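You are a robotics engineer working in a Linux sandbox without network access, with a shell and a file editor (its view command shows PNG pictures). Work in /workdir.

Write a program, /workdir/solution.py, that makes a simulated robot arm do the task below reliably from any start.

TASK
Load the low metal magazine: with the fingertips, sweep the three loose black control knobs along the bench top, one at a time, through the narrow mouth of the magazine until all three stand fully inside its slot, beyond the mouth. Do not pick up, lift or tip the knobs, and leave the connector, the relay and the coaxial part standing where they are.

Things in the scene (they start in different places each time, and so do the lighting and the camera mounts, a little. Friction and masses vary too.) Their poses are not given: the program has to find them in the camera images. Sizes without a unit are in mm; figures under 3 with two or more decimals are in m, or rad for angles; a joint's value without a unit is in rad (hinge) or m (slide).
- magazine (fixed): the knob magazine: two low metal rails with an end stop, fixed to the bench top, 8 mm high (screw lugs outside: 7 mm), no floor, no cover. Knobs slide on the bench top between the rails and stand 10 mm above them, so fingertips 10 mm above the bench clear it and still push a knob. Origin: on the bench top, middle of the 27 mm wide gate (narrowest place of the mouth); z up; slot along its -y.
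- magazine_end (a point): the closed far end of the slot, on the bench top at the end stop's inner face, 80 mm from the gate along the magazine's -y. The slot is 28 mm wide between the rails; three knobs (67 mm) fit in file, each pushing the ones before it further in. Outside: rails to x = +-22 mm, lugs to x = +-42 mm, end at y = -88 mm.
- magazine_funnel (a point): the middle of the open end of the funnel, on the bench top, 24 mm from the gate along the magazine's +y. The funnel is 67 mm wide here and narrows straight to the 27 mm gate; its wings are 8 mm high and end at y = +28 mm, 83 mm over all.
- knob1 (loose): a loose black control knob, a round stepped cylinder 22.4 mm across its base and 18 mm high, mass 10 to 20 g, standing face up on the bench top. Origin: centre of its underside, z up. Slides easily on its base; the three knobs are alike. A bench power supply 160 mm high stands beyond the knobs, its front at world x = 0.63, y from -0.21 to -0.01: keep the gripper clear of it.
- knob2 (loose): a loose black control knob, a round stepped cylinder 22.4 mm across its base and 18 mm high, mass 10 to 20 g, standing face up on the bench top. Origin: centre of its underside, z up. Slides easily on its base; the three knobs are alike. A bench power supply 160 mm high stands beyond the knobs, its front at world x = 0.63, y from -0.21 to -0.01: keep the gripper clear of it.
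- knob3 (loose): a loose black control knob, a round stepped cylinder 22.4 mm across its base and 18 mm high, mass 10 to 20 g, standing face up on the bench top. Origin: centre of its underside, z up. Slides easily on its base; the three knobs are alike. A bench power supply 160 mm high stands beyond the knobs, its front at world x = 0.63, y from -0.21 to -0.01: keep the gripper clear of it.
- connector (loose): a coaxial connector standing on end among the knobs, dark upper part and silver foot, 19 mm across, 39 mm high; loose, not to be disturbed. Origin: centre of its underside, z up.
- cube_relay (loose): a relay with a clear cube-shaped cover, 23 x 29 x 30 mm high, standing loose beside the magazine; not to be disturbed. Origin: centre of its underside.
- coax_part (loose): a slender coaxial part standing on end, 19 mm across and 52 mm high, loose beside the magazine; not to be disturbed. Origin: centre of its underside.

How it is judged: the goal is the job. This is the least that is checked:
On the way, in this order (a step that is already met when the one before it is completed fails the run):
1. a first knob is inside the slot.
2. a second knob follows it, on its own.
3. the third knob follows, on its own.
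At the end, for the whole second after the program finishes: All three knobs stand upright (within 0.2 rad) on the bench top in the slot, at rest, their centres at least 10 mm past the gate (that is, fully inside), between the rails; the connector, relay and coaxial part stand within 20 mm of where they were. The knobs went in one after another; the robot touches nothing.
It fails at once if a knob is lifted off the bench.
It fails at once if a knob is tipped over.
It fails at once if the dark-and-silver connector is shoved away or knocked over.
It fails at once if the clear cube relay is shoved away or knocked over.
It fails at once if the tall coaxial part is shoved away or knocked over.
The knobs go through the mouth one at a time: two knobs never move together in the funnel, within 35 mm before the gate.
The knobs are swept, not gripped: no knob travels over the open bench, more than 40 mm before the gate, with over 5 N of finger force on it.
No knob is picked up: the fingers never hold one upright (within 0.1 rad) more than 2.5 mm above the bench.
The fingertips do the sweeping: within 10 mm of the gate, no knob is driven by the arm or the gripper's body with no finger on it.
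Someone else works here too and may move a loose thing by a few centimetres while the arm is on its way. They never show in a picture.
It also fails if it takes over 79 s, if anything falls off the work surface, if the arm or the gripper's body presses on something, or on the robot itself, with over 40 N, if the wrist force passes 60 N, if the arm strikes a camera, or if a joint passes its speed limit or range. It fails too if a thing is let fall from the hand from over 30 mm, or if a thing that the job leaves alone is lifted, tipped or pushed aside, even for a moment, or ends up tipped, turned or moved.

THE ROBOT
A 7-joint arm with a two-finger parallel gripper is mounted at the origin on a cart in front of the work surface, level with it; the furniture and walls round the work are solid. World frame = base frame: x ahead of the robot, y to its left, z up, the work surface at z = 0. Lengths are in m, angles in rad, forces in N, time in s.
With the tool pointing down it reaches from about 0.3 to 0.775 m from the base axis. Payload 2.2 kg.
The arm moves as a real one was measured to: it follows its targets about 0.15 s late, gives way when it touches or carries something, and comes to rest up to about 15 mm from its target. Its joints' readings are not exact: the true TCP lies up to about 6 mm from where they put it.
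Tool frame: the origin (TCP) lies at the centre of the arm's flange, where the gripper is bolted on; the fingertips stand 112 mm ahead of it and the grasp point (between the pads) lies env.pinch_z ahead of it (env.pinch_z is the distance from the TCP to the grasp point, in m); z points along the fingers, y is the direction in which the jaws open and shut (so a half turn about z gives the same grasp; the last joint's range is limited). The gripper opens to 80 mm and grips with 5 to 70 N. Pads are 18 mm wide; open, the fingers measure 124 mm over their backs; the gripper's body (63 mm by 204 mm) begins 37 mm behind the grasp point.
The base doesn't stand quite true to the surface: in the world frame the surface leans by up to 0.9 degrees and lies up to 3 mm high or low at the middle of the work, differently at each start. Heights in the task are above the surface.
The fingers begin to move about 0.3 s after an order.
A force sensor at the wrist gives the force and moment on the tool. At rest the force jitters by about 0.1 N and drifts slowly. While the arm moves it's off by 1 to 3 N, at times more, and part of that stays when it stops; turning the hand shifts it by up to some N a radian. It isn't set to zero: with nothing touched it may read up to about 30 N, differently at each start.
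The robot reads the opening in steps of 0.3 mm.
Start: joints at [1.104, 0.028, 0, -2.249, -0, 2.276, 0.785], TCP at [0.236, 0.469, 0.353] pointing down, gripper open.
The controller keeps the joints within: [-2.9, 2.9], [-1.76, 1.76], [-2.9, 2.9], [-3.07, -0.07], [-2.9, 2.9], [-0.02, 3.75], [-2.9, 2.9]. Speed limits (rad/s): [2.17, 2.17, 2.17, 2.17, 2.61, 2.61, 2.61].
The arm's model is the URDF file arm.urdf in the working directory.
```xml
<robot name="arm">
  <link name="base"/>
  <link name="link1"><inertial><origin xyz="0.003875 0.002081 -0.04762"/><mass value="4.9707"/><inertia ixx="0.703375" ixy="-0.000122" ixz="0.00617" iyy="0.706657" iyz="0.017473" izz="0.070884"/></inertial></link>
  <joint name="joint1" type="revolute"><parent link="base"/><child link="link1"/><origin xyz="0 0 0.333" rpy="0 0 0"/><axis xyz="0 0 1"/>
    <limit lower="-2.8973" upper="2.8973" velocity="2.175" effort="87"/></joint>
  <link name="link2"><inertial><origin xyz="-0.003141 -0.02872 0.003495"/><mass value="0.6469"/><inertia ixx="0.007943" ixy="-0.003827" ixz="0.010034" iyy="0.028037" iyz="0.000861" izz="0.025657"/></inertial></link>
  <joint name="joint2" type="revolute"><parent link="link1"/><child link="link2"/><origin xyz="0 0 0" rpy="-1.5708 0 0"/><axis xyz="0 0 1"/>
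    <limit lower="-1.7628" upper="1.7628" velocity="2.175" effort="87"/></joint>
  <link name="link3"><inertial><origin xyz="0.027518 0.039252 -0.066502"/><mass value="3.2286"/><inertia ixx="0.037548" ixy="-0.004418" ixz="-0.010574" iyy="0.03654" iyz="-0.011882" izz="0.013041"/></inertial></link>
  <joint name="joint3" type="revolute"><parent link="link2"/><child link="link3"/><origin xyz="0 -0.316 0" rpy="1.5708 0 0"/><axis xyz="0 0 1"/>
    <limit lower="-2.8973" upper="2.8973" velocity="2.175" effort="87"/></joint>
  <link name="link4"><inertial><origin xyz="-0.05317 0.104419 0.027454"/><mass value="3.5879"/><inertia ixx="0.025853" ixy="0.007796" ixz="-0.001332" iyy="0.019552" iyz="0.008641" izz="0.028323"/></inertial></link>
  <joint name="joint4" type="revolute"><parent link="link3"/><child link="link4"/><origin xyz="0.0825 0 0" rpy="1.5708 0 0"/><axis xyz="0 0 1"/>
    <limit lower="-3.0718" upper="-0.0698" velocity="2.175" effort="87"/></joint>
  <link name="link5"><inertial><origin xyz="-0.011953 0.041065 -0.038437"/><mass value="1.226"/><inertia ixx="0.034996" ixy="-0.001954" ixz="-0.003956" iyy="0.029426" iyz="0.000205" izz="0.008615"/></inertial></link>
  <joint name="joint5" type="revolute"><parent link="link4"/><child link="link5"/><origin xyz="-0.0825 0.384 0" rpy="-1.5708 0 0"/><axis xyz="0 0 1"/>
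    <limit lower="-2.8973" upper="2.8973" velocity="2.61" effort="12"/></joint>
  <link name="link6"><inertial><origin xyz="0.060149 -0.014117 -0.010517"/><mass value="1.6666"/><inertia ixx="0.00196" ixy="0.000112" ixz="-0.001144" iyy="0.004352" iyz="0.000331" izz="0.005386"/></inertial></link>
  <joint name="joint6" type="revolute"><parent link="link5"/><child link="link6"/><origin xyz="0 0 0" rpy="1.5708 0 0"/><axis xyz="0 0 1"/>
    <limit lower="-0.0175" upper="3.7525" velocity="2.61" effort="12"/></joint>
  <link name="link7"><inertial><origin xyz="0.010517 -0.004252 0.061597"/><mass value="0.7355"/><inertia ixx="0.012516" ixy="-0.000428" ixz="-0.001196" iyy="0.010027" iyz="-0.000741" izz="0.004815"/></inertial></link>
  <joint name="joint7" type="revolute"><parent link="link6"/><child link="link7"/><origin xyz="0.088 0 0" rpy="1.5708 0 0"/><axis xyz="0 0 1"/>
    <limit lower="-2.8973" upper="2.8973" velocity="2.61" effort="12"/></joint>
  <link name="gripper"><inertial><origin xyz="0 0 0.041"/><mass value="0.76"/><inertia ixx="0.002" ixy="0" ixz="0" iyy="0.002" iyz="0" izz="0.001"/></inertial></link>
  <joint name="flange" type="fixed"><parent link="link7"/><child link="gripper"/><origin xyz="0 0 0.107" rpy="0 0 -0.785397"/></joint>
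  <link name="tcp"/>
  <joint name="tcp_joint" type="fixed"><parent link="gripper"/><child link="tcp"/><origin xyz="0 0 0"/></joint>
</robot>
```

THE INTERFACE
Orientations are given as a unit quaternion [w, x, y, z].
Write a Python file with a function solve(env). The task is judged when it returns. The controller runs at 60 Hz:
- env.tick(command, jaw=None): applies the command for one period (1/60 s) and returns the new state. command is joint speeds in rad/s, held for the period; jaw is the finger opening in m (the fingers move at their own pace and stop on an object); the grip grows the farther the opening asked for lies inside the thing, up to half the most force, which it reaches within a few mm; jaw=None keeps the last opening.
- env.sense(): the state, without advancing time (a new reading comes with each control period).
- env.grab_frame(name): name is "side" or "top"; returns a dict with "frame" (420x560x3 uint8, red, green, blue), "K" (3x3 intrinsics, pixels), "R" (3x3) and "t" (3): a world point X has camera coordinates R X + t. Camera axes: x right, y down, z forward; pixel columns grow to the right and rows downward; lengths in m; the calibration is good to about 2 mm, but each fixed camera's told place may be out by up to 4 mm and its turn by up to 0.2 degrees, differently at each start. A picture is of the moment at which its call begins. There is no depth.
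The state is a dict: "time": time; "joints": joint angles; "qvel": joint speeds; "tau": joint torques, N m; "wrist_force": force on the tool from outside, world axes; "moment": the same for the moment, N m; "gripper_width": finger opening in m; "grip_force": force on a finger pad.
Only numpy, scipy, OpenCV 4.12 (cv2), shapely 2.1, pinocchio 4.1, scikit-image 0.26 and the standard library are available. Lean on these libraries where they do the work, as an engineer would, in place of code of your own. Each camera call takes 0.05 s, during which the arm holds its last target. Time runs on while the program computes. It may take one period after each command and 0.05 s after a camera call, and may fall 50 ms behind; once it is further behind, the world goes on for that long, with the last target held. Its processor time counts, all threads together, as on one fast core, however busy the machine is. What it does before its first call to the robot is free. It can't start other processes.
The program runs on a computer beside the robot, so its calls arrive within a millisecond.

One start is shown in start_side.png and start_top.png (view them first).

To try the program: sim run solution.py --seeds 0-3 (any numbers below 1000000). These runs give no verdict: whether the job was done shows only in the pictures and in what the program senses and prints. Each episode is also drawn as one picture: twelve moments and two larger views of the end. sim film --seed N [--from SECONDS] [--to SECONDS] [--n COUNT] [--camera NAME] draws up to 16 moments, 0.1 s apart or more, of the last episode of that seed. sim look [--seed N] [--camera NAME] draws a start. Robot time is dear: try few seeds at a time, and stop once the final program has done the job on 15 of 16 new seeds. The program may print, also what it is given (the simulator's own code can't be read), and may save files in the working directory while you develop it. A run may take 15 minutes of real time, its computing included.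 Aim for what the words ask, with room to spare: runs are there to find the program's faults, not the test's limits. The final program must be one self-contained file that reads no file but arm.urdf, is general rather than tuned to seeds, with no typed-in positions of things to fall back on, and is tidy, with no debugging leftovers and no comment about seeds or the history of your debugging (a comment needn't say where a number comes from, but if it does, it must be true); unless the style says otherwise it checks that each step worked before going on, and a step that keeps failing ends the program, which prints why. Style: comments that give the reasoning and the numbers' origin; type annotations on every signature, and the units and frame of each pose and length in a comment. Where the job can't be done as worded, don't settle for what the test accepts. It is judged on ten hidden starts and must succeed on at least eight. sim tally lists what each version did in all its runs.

View /workdir/start_side.png

View /workdir/start_top.png

```bash
cd /workdir; ls -la; sim --help; sim run --help; sim look --help; sim film --help; nproc; python3 --version
```

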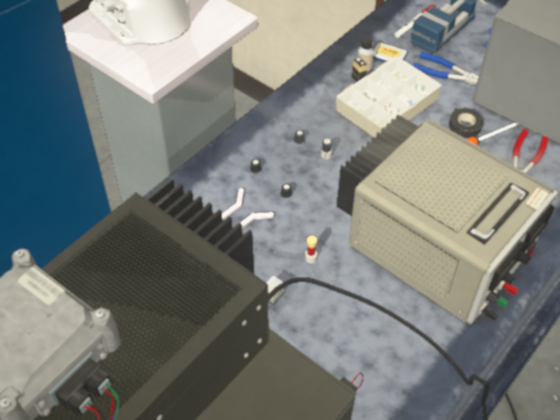

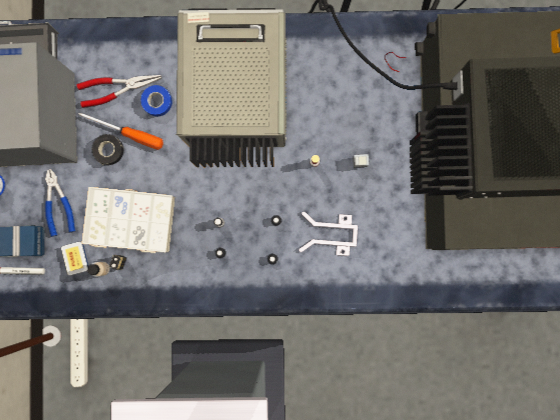

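```text
total 660
drwxr-xr-x  3 agent agent   4096 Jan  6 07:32 .
drwxr-xr-x 23 root  root    4096 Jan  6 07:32 ..
-rw-r--r--  1 agent agent   3566 Jan  1  1970 arm.urdf
drwxr-xr-x  2 agent agent   4096 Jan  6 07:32 pics
-rw-r--r--  1 agent agent 294950 Jan  1  1970 start_side.png
-rw-r--r--  1 agent agent 356729 Jan  1  1970 start_top.png
usage: sim [-h] {run,look,film,tally} ...

positional arguments:
  {run,look,film,tally}

options:
  -h, --help            show this help message and exit
usage: sim run [-h] [--seeds SEEDS] [--film] program

positional arguments:
  program

options:
  -h, --help     show this help message and exit
  --seeds SEEDS
  --film
usage: sim look [-h] [--seed SEED] [--camera CAMERA]

options:
  -h, --help       show this help message and exit
  --seed SEED
  --camera CAMERA
usage: sim film [-h] [--seed SEED] [--from START] [--to STOP] [--n N]
                [--camera CAMERA]

options:
  -h, --help       show this help message and exit
  --seed SEED
  --from START
  --to STOP
  --n N
  --camera CAMERA
4
Python 3.13.15
```

```bash
cd /workdir; mkdir -p dev data; cat > dev/grab.py <<'E'
import numpy as np, pickle, os, glob
def solve(env):
    s=env.sense()
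    d={'s':s,'pinch':env.pinch_z}
    for n in ('top','side'):
        d[n]=[env.grab_frame(n) for _ in range(3)]
    k=len(glob.glob('/workdir/data/g*.pkl'))
    pickle.dump(d,open('/workdir/data/g%d.pkl'%k,'wb'))
    print(k,s,env.pinch_z,[a for a in dir(env) if a[0]!='_'])
    for n in ('top','side'):
        f=d[n][0]; print(n,f['K'],f['R'],-f['R'].T@f['t'])
E
time sim run dev/grab.py --seeds 0-1; ls pics data; time sim look --seed 5 --camera top; sim tally
```

```text
seed 0: ran (1.6 s)
  peaks (forces smoothed over 0.04 s; joint_speed as a share of its limit): {'wrist_N': 0.05, 'joint_speed': 0.0}
  printed:
    0 {'time': 0.0, 'joints': array([ 1.10389530e+00,  3.11034126e-02,  1.08945725e-04, -2.24804249e+00,
           -3.23705033e-07,  2.27619971e+00,  7.85409023e-01]), 'qvel': array([-1.14707917e-03, -8.68364620e-04, -6.78586267e-04,  6.90540268e-05,
            9.13164891e-04,  1.35000866e-03,  2.38635954e-05]), 'tau': array([ -0.12623925, -30.09776762,  -0.07644568,  21.24455172,
             0.47230017,   2.40096004,  -0.04216913]), 'wrist_force': array([  7.97636254,  15.33431499, -25.68521572]), 'moment': array([ 0.3477856 , -0.46526014, -0.17119552]), 'grip_force': 0.0, 'gripper_width': 0.08064} 0.1034 ['IKError', 'grab_frame', 'pinch_z', 'sense', 'tick']
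    top [[657.98421986   0.         280.97554444]
     [  0.         657.98421986 214.6231618 ]
     [  0.           0.           1.        ]] [[ 0.00410866 -0.99996945 -0.00664988]
     [-0.99828306 -0.00371299 -0.0584563 ]
     [ 0.05842983  0.00687864 -0.99826782]] [ 0.47125817 -0.19935661  1.3511428 ]
    side [[784.33338333   0.         284.89657319]
     [  0.         784.33338333 198.69619892]
     [  0.           0.           1.        ]] [[ 0.80316995  0.59569093 -0.00838763]
     [ 0.44781623 -0.61295633 -0.65095711]
     [-0.39291049  0.51907307 -0.75906817]] [ 1.04026871 -0.89512161  1.03203226]
seed 1: ran (1.6 s)
  peaks (forces smoothed over 0.04 s; joint_speed as a share of its limit): {'wrist_N': 0.06, 'joint_speed': 0.0}
  printed:
    1 {'time': 0.0, 'joints': array([ 1.10390107e+00,  3.11283465e-02,  1.01049201e-04, -2.24804314e+00,
            1.41050722e-06,  2.27621734e+00,  7.85397824e-01]), 'qvel': array([-1.00027727e-03, -9.39388670e-05,  1.20416442e-03,  8.26894920e-04,
            5.44825880e-04,  9.17100617e-04,  6.08701600e-04]), 'tau': array([ -0.33874859, -29.7880408 ,  -0.27777295,  21.40055557,
             0.48924083,   2.42940758,  -0.04267071]), 'wrist_force': array([  2.28456839, -14.61597897,  -6.62320816]), 'moment': array([-0.15383753,  0.05797279, -0.19342484]), 'grip_force': 0.0, 'gripper_width': 0.08064} 0.1034 ['IKError', 'grab_frame', 'pinch_z', 'sense', 'tick']
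    top [[657.98421986   0.         280.97554444]
     [  0.         657.98421986 214.6231618 ]
     [  0.           0.           1.        ]] [[-0.01928605 -0.99977958  0.00829728]
     [-0.99958242  0.01910231 -0.02168143]
     [ 0.02151815 -0.00871197 -0.9997305 ]] [ 0.48987176 -0.19841641  1.34602265]
    side [[784.33338333   0.         284.89657319]
     [  0.         784.33338333 198.69619892]
     [  0.           0.           1.        ]] [[ 0.78446311  0.61991765 -0.01788127]
     [ 0.46924113 -0.61215083 -0.63646219]
     [-0.40550019  0.49089048 -0.7711006 ]] [ 1.07063962 -0.8804127   1.05205576]
2 run
data:
g0.pkl
g1.pkl

pics:
picture: /workdir/pics/look_1.png
version 1, dev/grab.py: 2 runs, on seeds 0-1; peak wrist force 0 N, highest fall 0 mm, largest shift of a thing to be left alone 0 mm
The program as it stands hasn't run.

real	0m5.776s
user	0m0.026s
sys	0m0.000s

real	0m2.041s
user	0m0.018s
sys	0m0.010s
```

```bash
cd /workdir; sim run dev/grab.py --seeds 2-11 | grep -v '^   ' ; ls pics; cat > dev/ortho.py <<'E'
import numpy as np, pickle, cv2, sys
def ortho(f,x0,x1,y0,y1,res,z=0):
    xs=np.arange(x1,x0,-res); ys=np.arange(y1,y0,-res)
    X,Y=np.meshgrid(xs,ys,indexing='ij')
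    P=np.stack([X,Y,np.full_like(X,z)],-1)@f['R'].T+f['t']
    u=P@f['K'].T; u=(u[...,:2]/u[...,2:]).astype(np.float32)
    return cv2.remap(f['frame'],u[...,0],u[...,1],cv2.INTER_CUBIC)
if __name__=='__main__':
  for cam in ('top','side'):
    ims=[ortho(pickle.load(open(f'data/g{k}.pkl','rb'))[cam][0],.33,.70,-.5,.08,.001) for k in range(12)]
    cv2.imwrite(f'pics/o_{cam}.png',np.vstack([np.hstack(ims[i:i+3]) for i in range(0,12,3)])[...,::-1])
E
python3 dev/ortho.py
```

View /workdir/pics/o_top.png

View /workdir/pics/o_side.png

```text
seed 2: ran (1.6 s)
  peaks (forces smoothed over 0.04 s; joint_speed as a share of its limit): {'wrist_N': 0.05, 'joint_speed': 0.0}
  printed:
seed 3: ran (1.6 s)
  peaks (forces smoothed over 0.04 s; joint_speed as a share of its limit): {'wrist_N': 0.03, 'joint_speed': 0.0}
  printed:
seed 4: ran (1.6 s)
  peaks (forces smoothed over 0.04 s; joint_speed as a share of its limit): {'wrist_N': 0.06, 'joint_speed': 0.0}
  printed:
seed 5: ran (1.6 s)
  peaks (forces smoothed over 0.04 s; joint_speed as a share of its limit): {'wrist_N': 0.06, 'joint_speed': 0.0}
  printed:
seed 6: ran (1.6 s)
  peaks (forces smoothed over 0.04 s; joint_speed as a share of its limit): {'wrist_N': 0.06, 'joint_speed': 0.0}
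  printed:
seed 7: ran (1.6 s)
  peaks (forces smoothed over 0.04 s; joint_speed as a share of its limit): {'wrist_N': 0.04, 'joint_speed': 0.0}
  printed:
seed 8: ran (1.6 s)
  peaks (forces smoothed over 0.04 s; joint_speed as a share of its limit): {'wrist_N': 0.05, 'joint_speed': 0.0}
  printed:
seed 9: ran (1.6 s)
  peaks (forces smoothed over 0.04 s; joint_speed as a share of its limit): {'wrist_N': 0.06, 'joint_speed': 0.0}
  printed:
seed 10: ran (1.6 s)
  peaks (forces smoothed over 0.04 s; joint_speed as a share of its limit): {'wrist_N': 0.06, 'joint_speed': 0.0}
  printed:
seed 11: ran (1.6 s)
  peaks (forces smoothed over 0.04 s; joint_speed as a share of its limit): {'wrist_N': 0.03, 'joint_speed': 0.0}
  printed:
10 run
look_1.png
```

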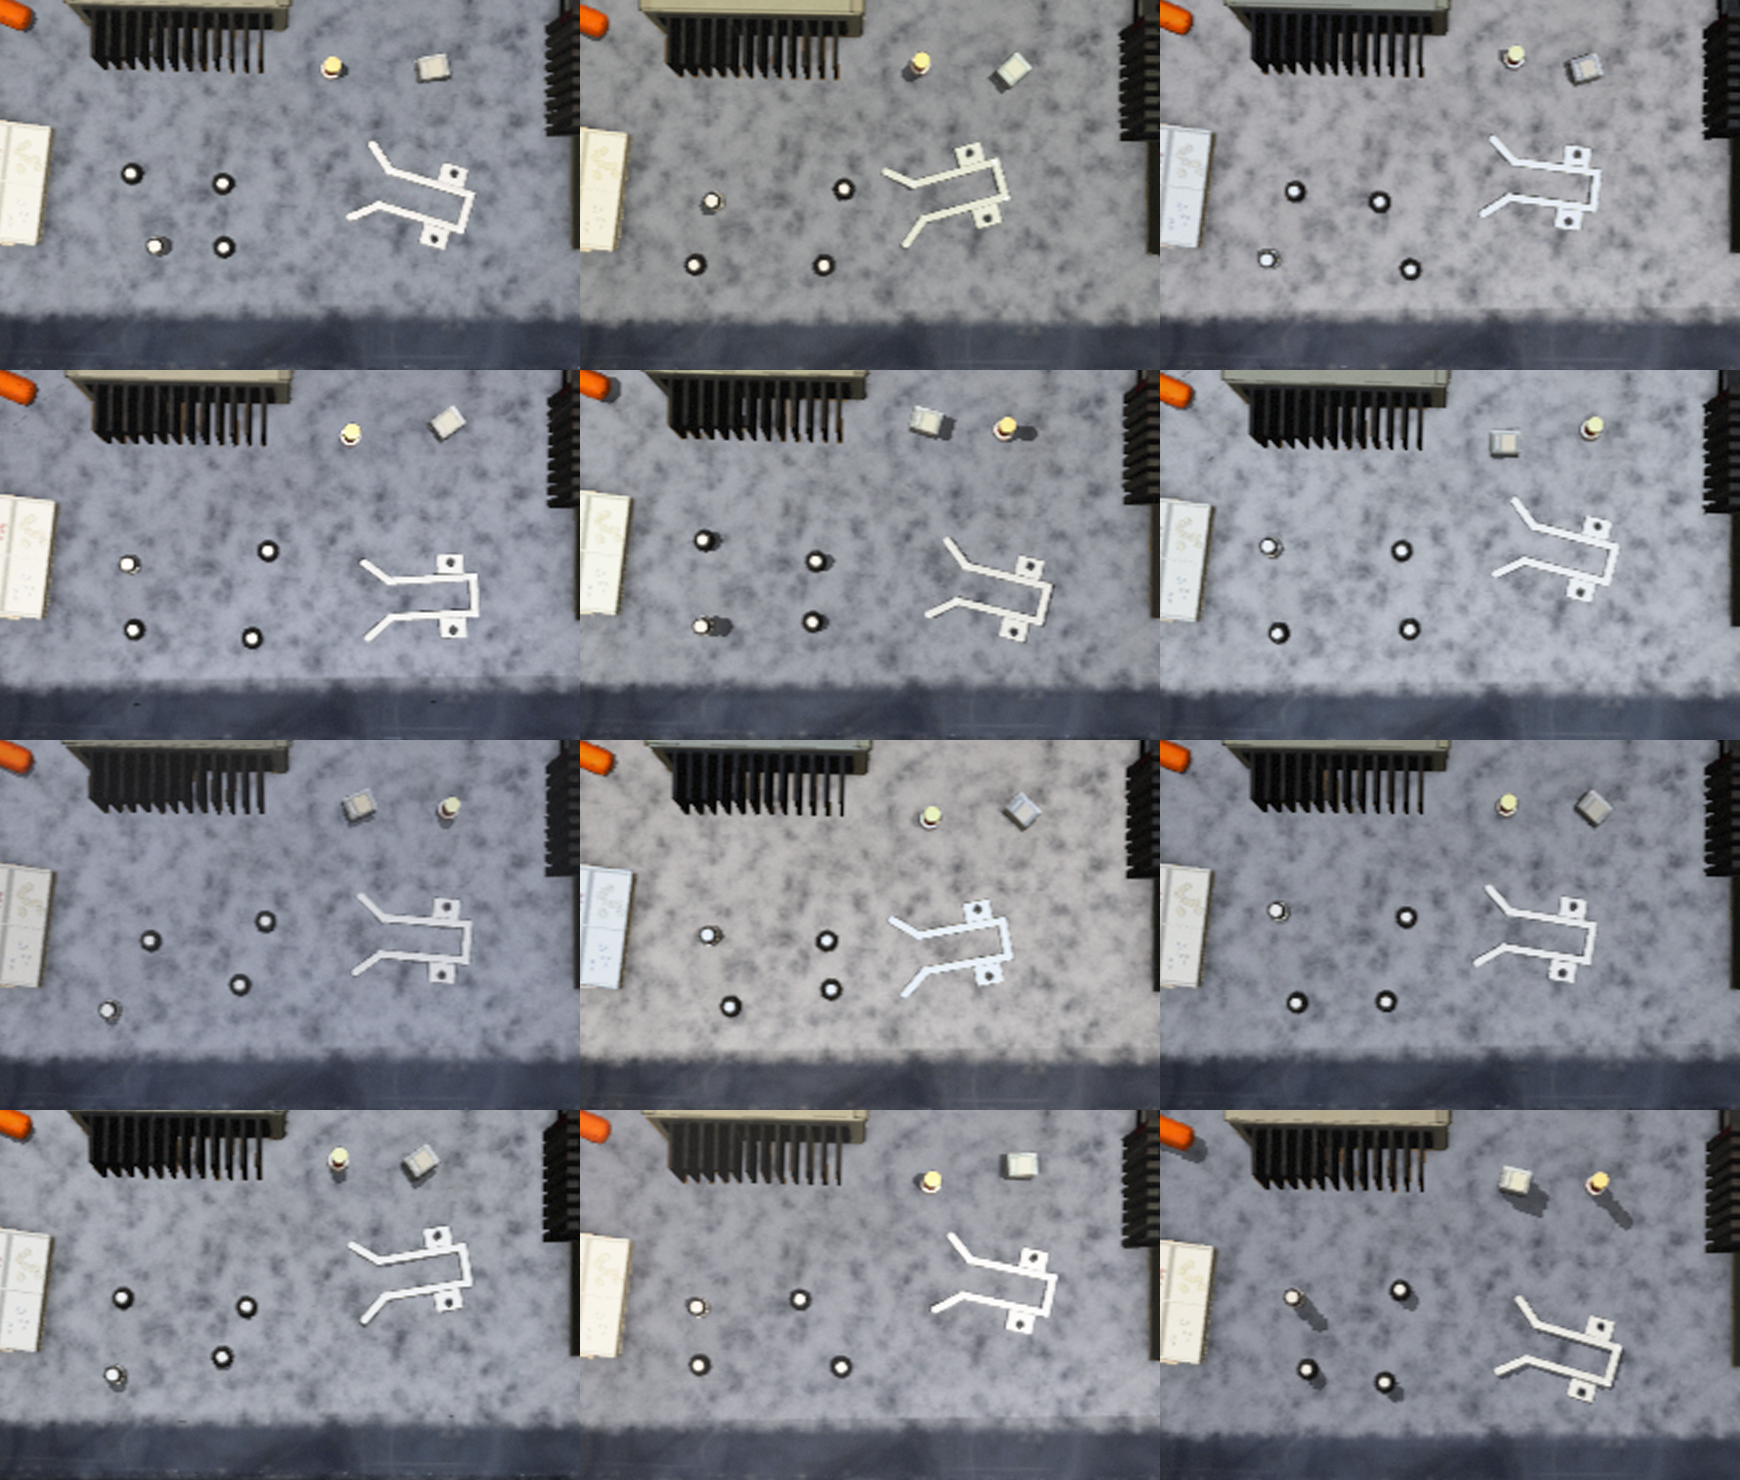

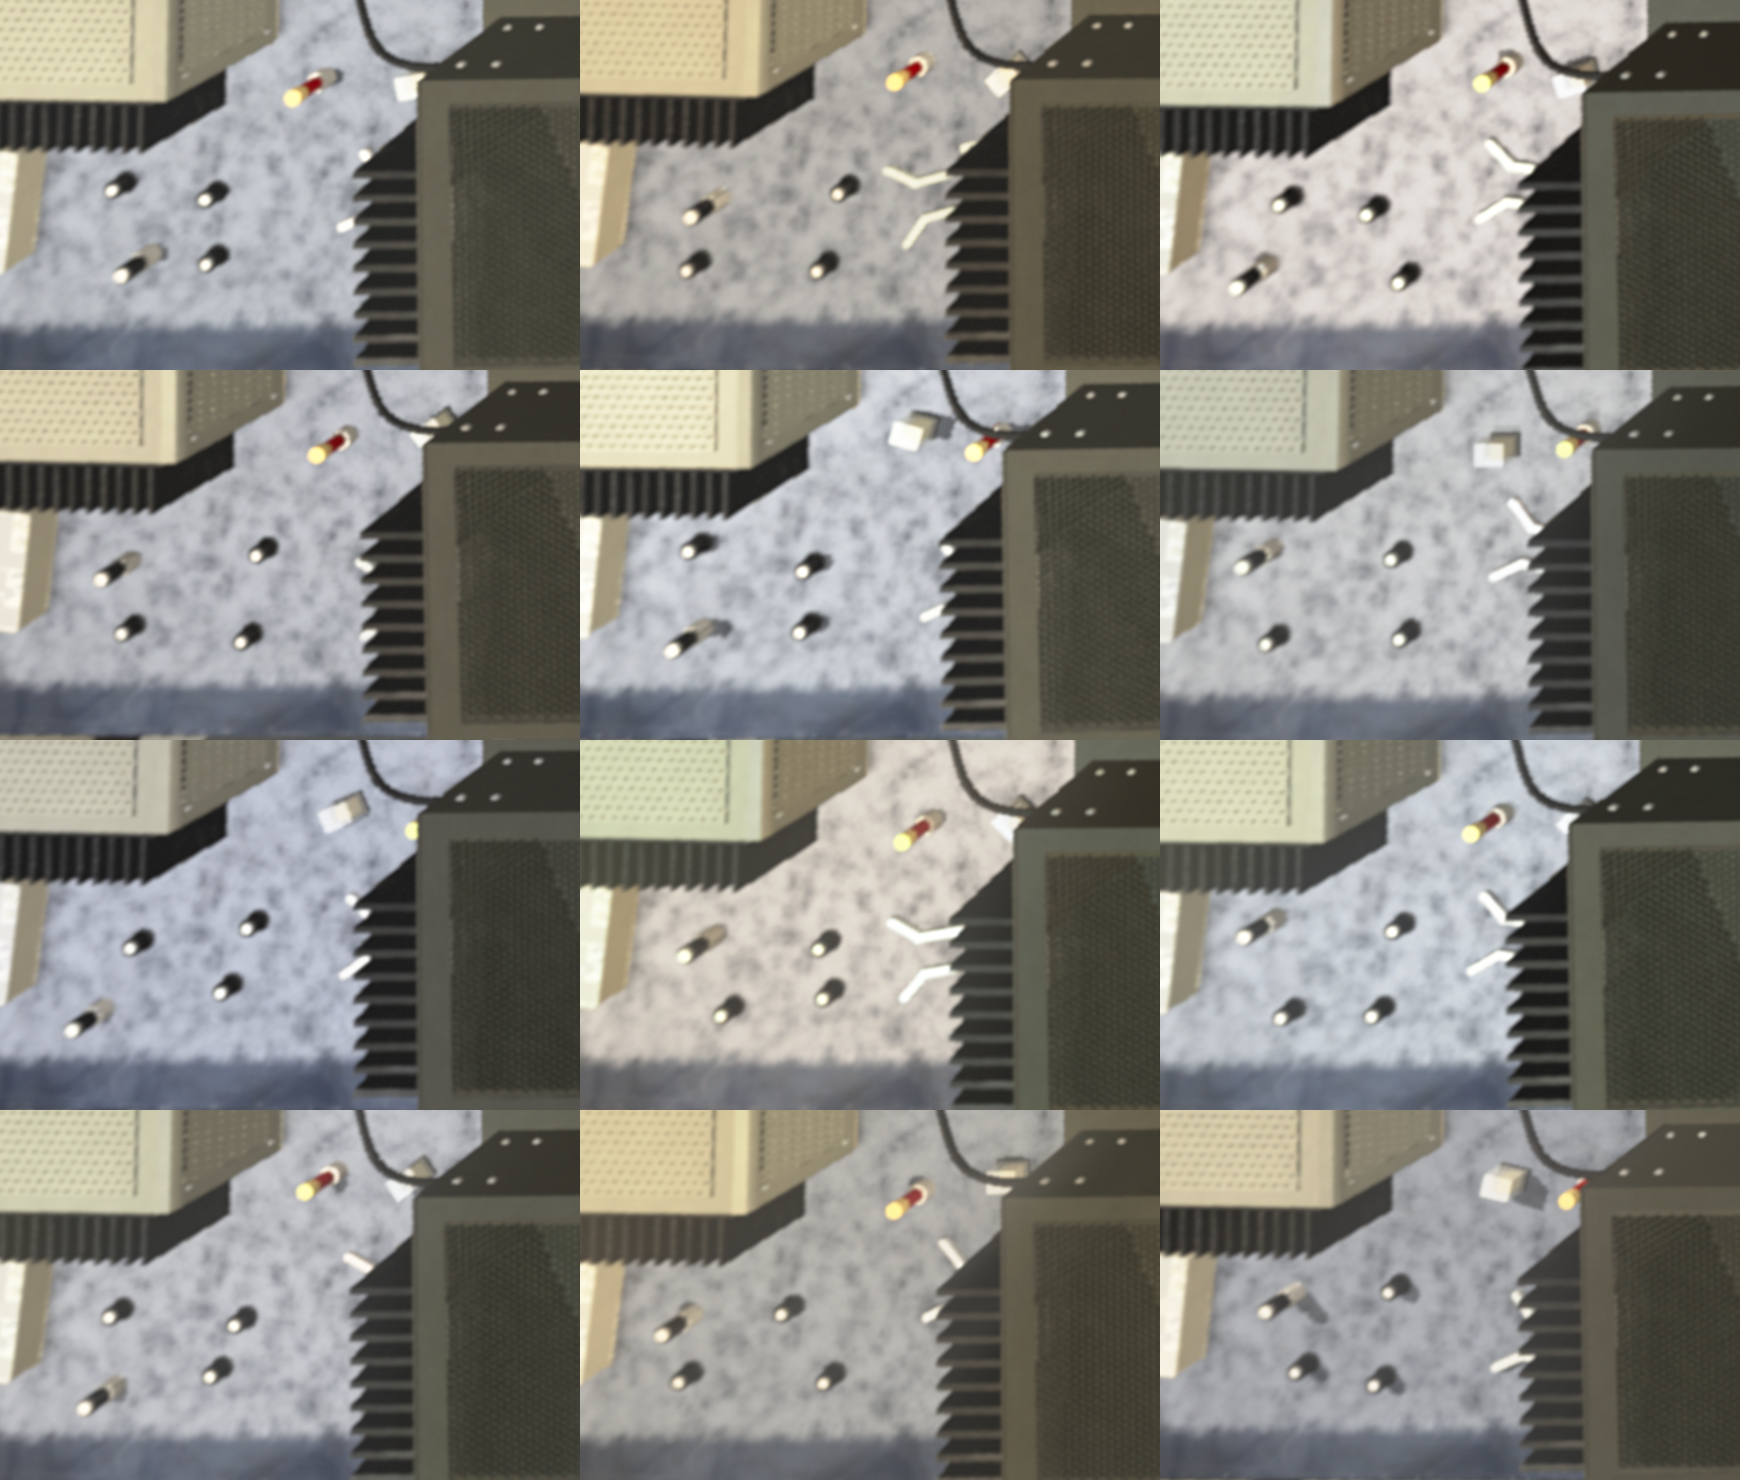

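```bash
cd /workdir; cat > dev/exp1.py <<'E'
import numpy as np, pickle, pinocchio as pin
DT=1/60
def solve(env):
    m=pin.buildModelFromUrdf('arm.urdf'); d=m.createData(); fid=m.getFrameId('tcp')
    def fk(q):
        pin.framesForwardKinematics(m,d,q); T=d.oMf[fid]; return T.translation+T.rotation[:,2]*.112,T.rotation.copy()
    def Rot(th): return np.array([[np.cos(th),np.sin(th),0],[np.sin(th),-np.cos(th),0],[0,0,-1]])
    def ik(p,th,q):
        R=Rot(th); pt=p-R[:,2]*.112; q=q.copy()
        for _ in range(3):
            J=pin.computeFrameJacobian(m,d,q,fid,pin.LOCAL_WORLD_ALIGNED); pin.framesForwardKinematics(m,d,q); T=d.oMf[fid]
            e=np.r_[pt-T.translation,pin.log3(R@T.rotation.T)]
            i=[0,1,3,4,5,6]; q[i]+=np.linalg.solve(J[:,i],e)
        return q
    s=env.sense(); qt=s['joints'].copy(); log=[]; fr=[]
    p,R=fk(qt); cur=np.r_[p,np.arctan2(R[1,0],R[0,0])]
    def step(x,jaw=None):
        nonlocal qt,s
        q=ik(x[:3],x[3],qt); s=env.tick((q-qt)/DT,jaw); qt=q
        log.append(dict(s,qt=qt.copy(),x=x.copy(),p=fk(s['joints'])[0]))
    def move(x,T,jaw=None,w=.8):
        nonlocal cur
        x=np.array(x,float); n=int(T*60)
        for k in range(1,n+1):
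            u=k/n; step(cur+(x-cur)*(10*u**3-15*u**4+6*u**5),jaw)
        cur=x
        for k in range(int(w*60)): step(cur,jaw)
    def snap(tag): fr.append((tag,s,env.grab_frame('top'),env.grab_frame('side')))
    h=np.pi/2
    snap('start')
    move([.45,-.115,.2,h],2.5,0.0); snap('high')
    move([.48,-.115,.08,h],1.2,.04); snap('open40')
    move([.48,-.115,.08,0],1.5,0); snap('rot')
    move([.48,-.115,.08,h],1.5,0.012); snap('back')
    move([.48,-.30,.08,h],3); snap('gate')
    move([.48,-.115,.08,h],2)
    move([.48,-.115,.03,h],1); snap('low')
    f0=s['wrist_force'][2]
    for k in range(400):
        cur=cur-[0,0,.015*DT,0]; step(cur)
        if s['wrist_force'][2]-f0>8: break
    move(cur,.1); snap('touch')
    move(cur+[0,0,.02,0],1); snap('up')
    move(cur,.1,.04); snap('up40')
    move(cur,.1,0); snap('up0')
    for k in range(8): move(cur+[0,.001,0,0],.1,w=.3)
    for k in range(8): move(cur+[0.001,0,0,0],.1,w=.3)
    for k in range(8): move(cur+[0,0,.001,0],.1,w=.3)
    move([.48,-.115,.25,h],1.5,.03)
    move([.6,-.36,.45,h+.7],2); snap('near')
    pickle.dump((log,fr),open('data/exp1.pkl','wb'))
E
sim run dev/exp1.py --seeds 3; ls pics; python3 -c "import matplotlib; print(matplotlib.__version__)"
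```

```text
seed 3: ran (42.37 s)
  peaks (forces smoothed over 0.04 s; joint_speed as a share of its limit): {'wrist_N': 9.4, 'joint_speed': 0.73}; upsets: ['knob1 was moved 25 mm at 1.8 s']
seed 3 drawn, picture: /workdir/pics/film_13_3.png
1 run
film_13_3.png
look_1.png
o_side.png
o_top.png
Traceback (most recent call last):
  File "<string>", line 1, in <module>
    import matplotlib; print(matplotlib.__version__)
    ^^^^^^^^^^^^^^^^^
ModuleNotFoundError: No module named 'matplotlib'
```

View /workdir/pics/film_13_3.png

```bash
cd /workdir; cat > dev/plot.py <<'E'
import numpy as np, cv2
def plot(panels,fn,W=1600,H=230):
    out=[]
    for name,t,ys in panels:
        im=np.full((H,W,3),255,np.uint8); ys=np.array(ys).reshape(len(t),-1); lo,hi=np.nanmin(ys),np.nanmax(ys)+1e-9
        X=60+(np.array(t)-t[0])/(t[-1]-t[0])*(W-70)
        for v in np.linspace(lo,hi,6):
            y=int(H-15-(v-lo)/(hi-lo)*(H-30)); cv2.line(im,(60,y),(W,y),(220,)*3); cv2.putText(im,'%.2f'%v,(0,y+4),0,.4,(0,0,0))
        for v in np.arange(np.ceil(t[0]),t[-1],max(1,int((t[-1]-t[0])/30))):
            x=int(60+(v-t[0])/(t[-1]-t[0])*(W-70)); cv2.line(im,(x,0),(x,H),(220,)*3); cv2.putText(im,'%d'%v,(x,H-2),0,.4,(0,0,0))
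        for j in range(ys.shape[1]):
            Y=H-15-(ys[:,j]-lo)/(hi-lo)*(H-30)
            cv2.polylines(im,[np.c_[X,Y].astype(np.int32)],False,[(0,0,255),(0,160,0),(255,0,0),(0,0,0),(200,0,200),(0,180,220),(180,180,0)][j],1)
        cv2.putText(im,name,(70,12),0,.5,(0,0,0)); out.append(im)
    cv2.imwrite(fn,np.vstack(out))
E
cat > dev/a1.py <<'E'
import pickle,sys; sys.path.insert(0,'dev')
from plot import *
log,fr=pickle.load(open('data/exp1.pkl','rb'))
g=lambda k:np.array([l[k] for l in log]); t=g('time')
xd=np.array([np.interp(t-.15,t,c) for c in g('x').T]).T; qd=np.array([np.interp(t-.15,t,c) for c in g('qt').T]).T
plot([('x',t,g('x')[:,:3]),('err mm vs delayed',t,1e3*(g('p')-xd[:,:3])),('qerr mrad',t,1e3*(g('joints')-qd)),('F',t,g('wrist_force')-g('wrist_force')[0]),('w',t,g('gripper_width')*1e3)],'pics/p.png')
rows=[]
for tag,s,a,b in fr:
    print(tag,round(s['time'],2),s['gripper_width'])
ims=[]
for tag,s,a,b in fr:
    if tag in('open40','rot','back','gate','touch','up','up40','up0'):
        ims.append(cv2.resize(b['frame'][60:230,190:350],None,fx=3,fy=3,interpolation=cv2.INTER_CUBIC))
cv2.imwrite('pics/f.png',np.vstack([np.hstack(ims[:4]),np.hstack(ims[4:])])[...,::-1])
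cv2.imwrite('pics/g.png',np.vstack([np.hstack([fr[i][j]['frame'] for i in (1,7,5,-1)]) for j in (2,3)])[...,::-1])
E
python3 dev/a1.py
```

View /workdir/pics/p.png

View /workdir/pics/f.png

View /workdir/pics/g.png

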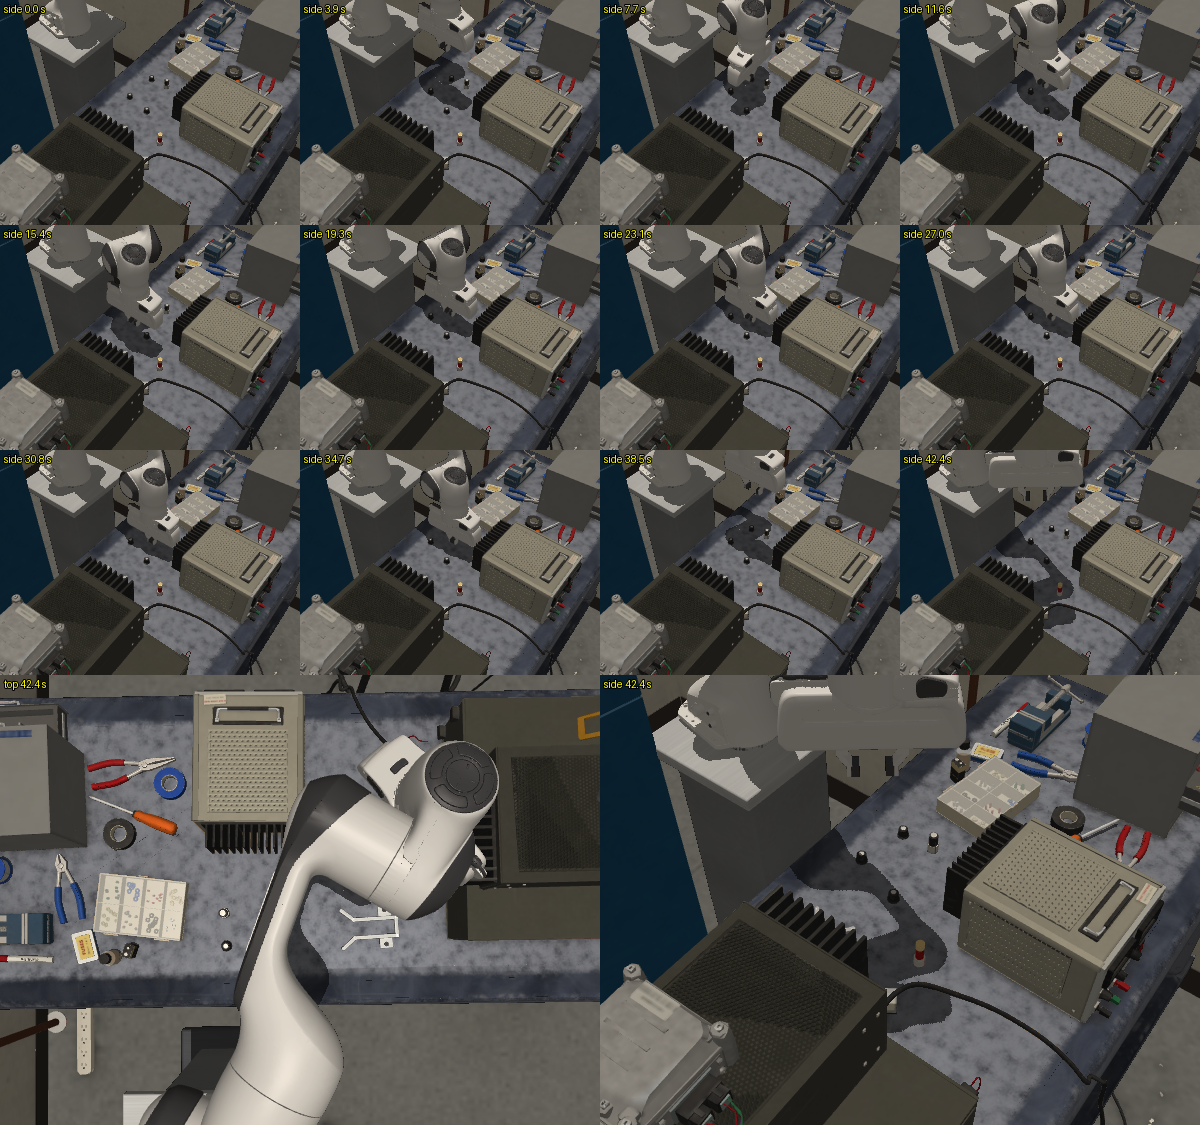

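```text
start 0.0 0.08064
high 3.4 0.000315
open40 5.5 0.040005
rot 7.9 0.000315
back 10.3 0.01197
gate 14.2 0.01197
low 18.9 0.01197
touch 22.27 0.01197
up 24.17 0.01197
up40 25.17 0.040005
up0 26.17 0.000315
near 40.97 0.029925
```

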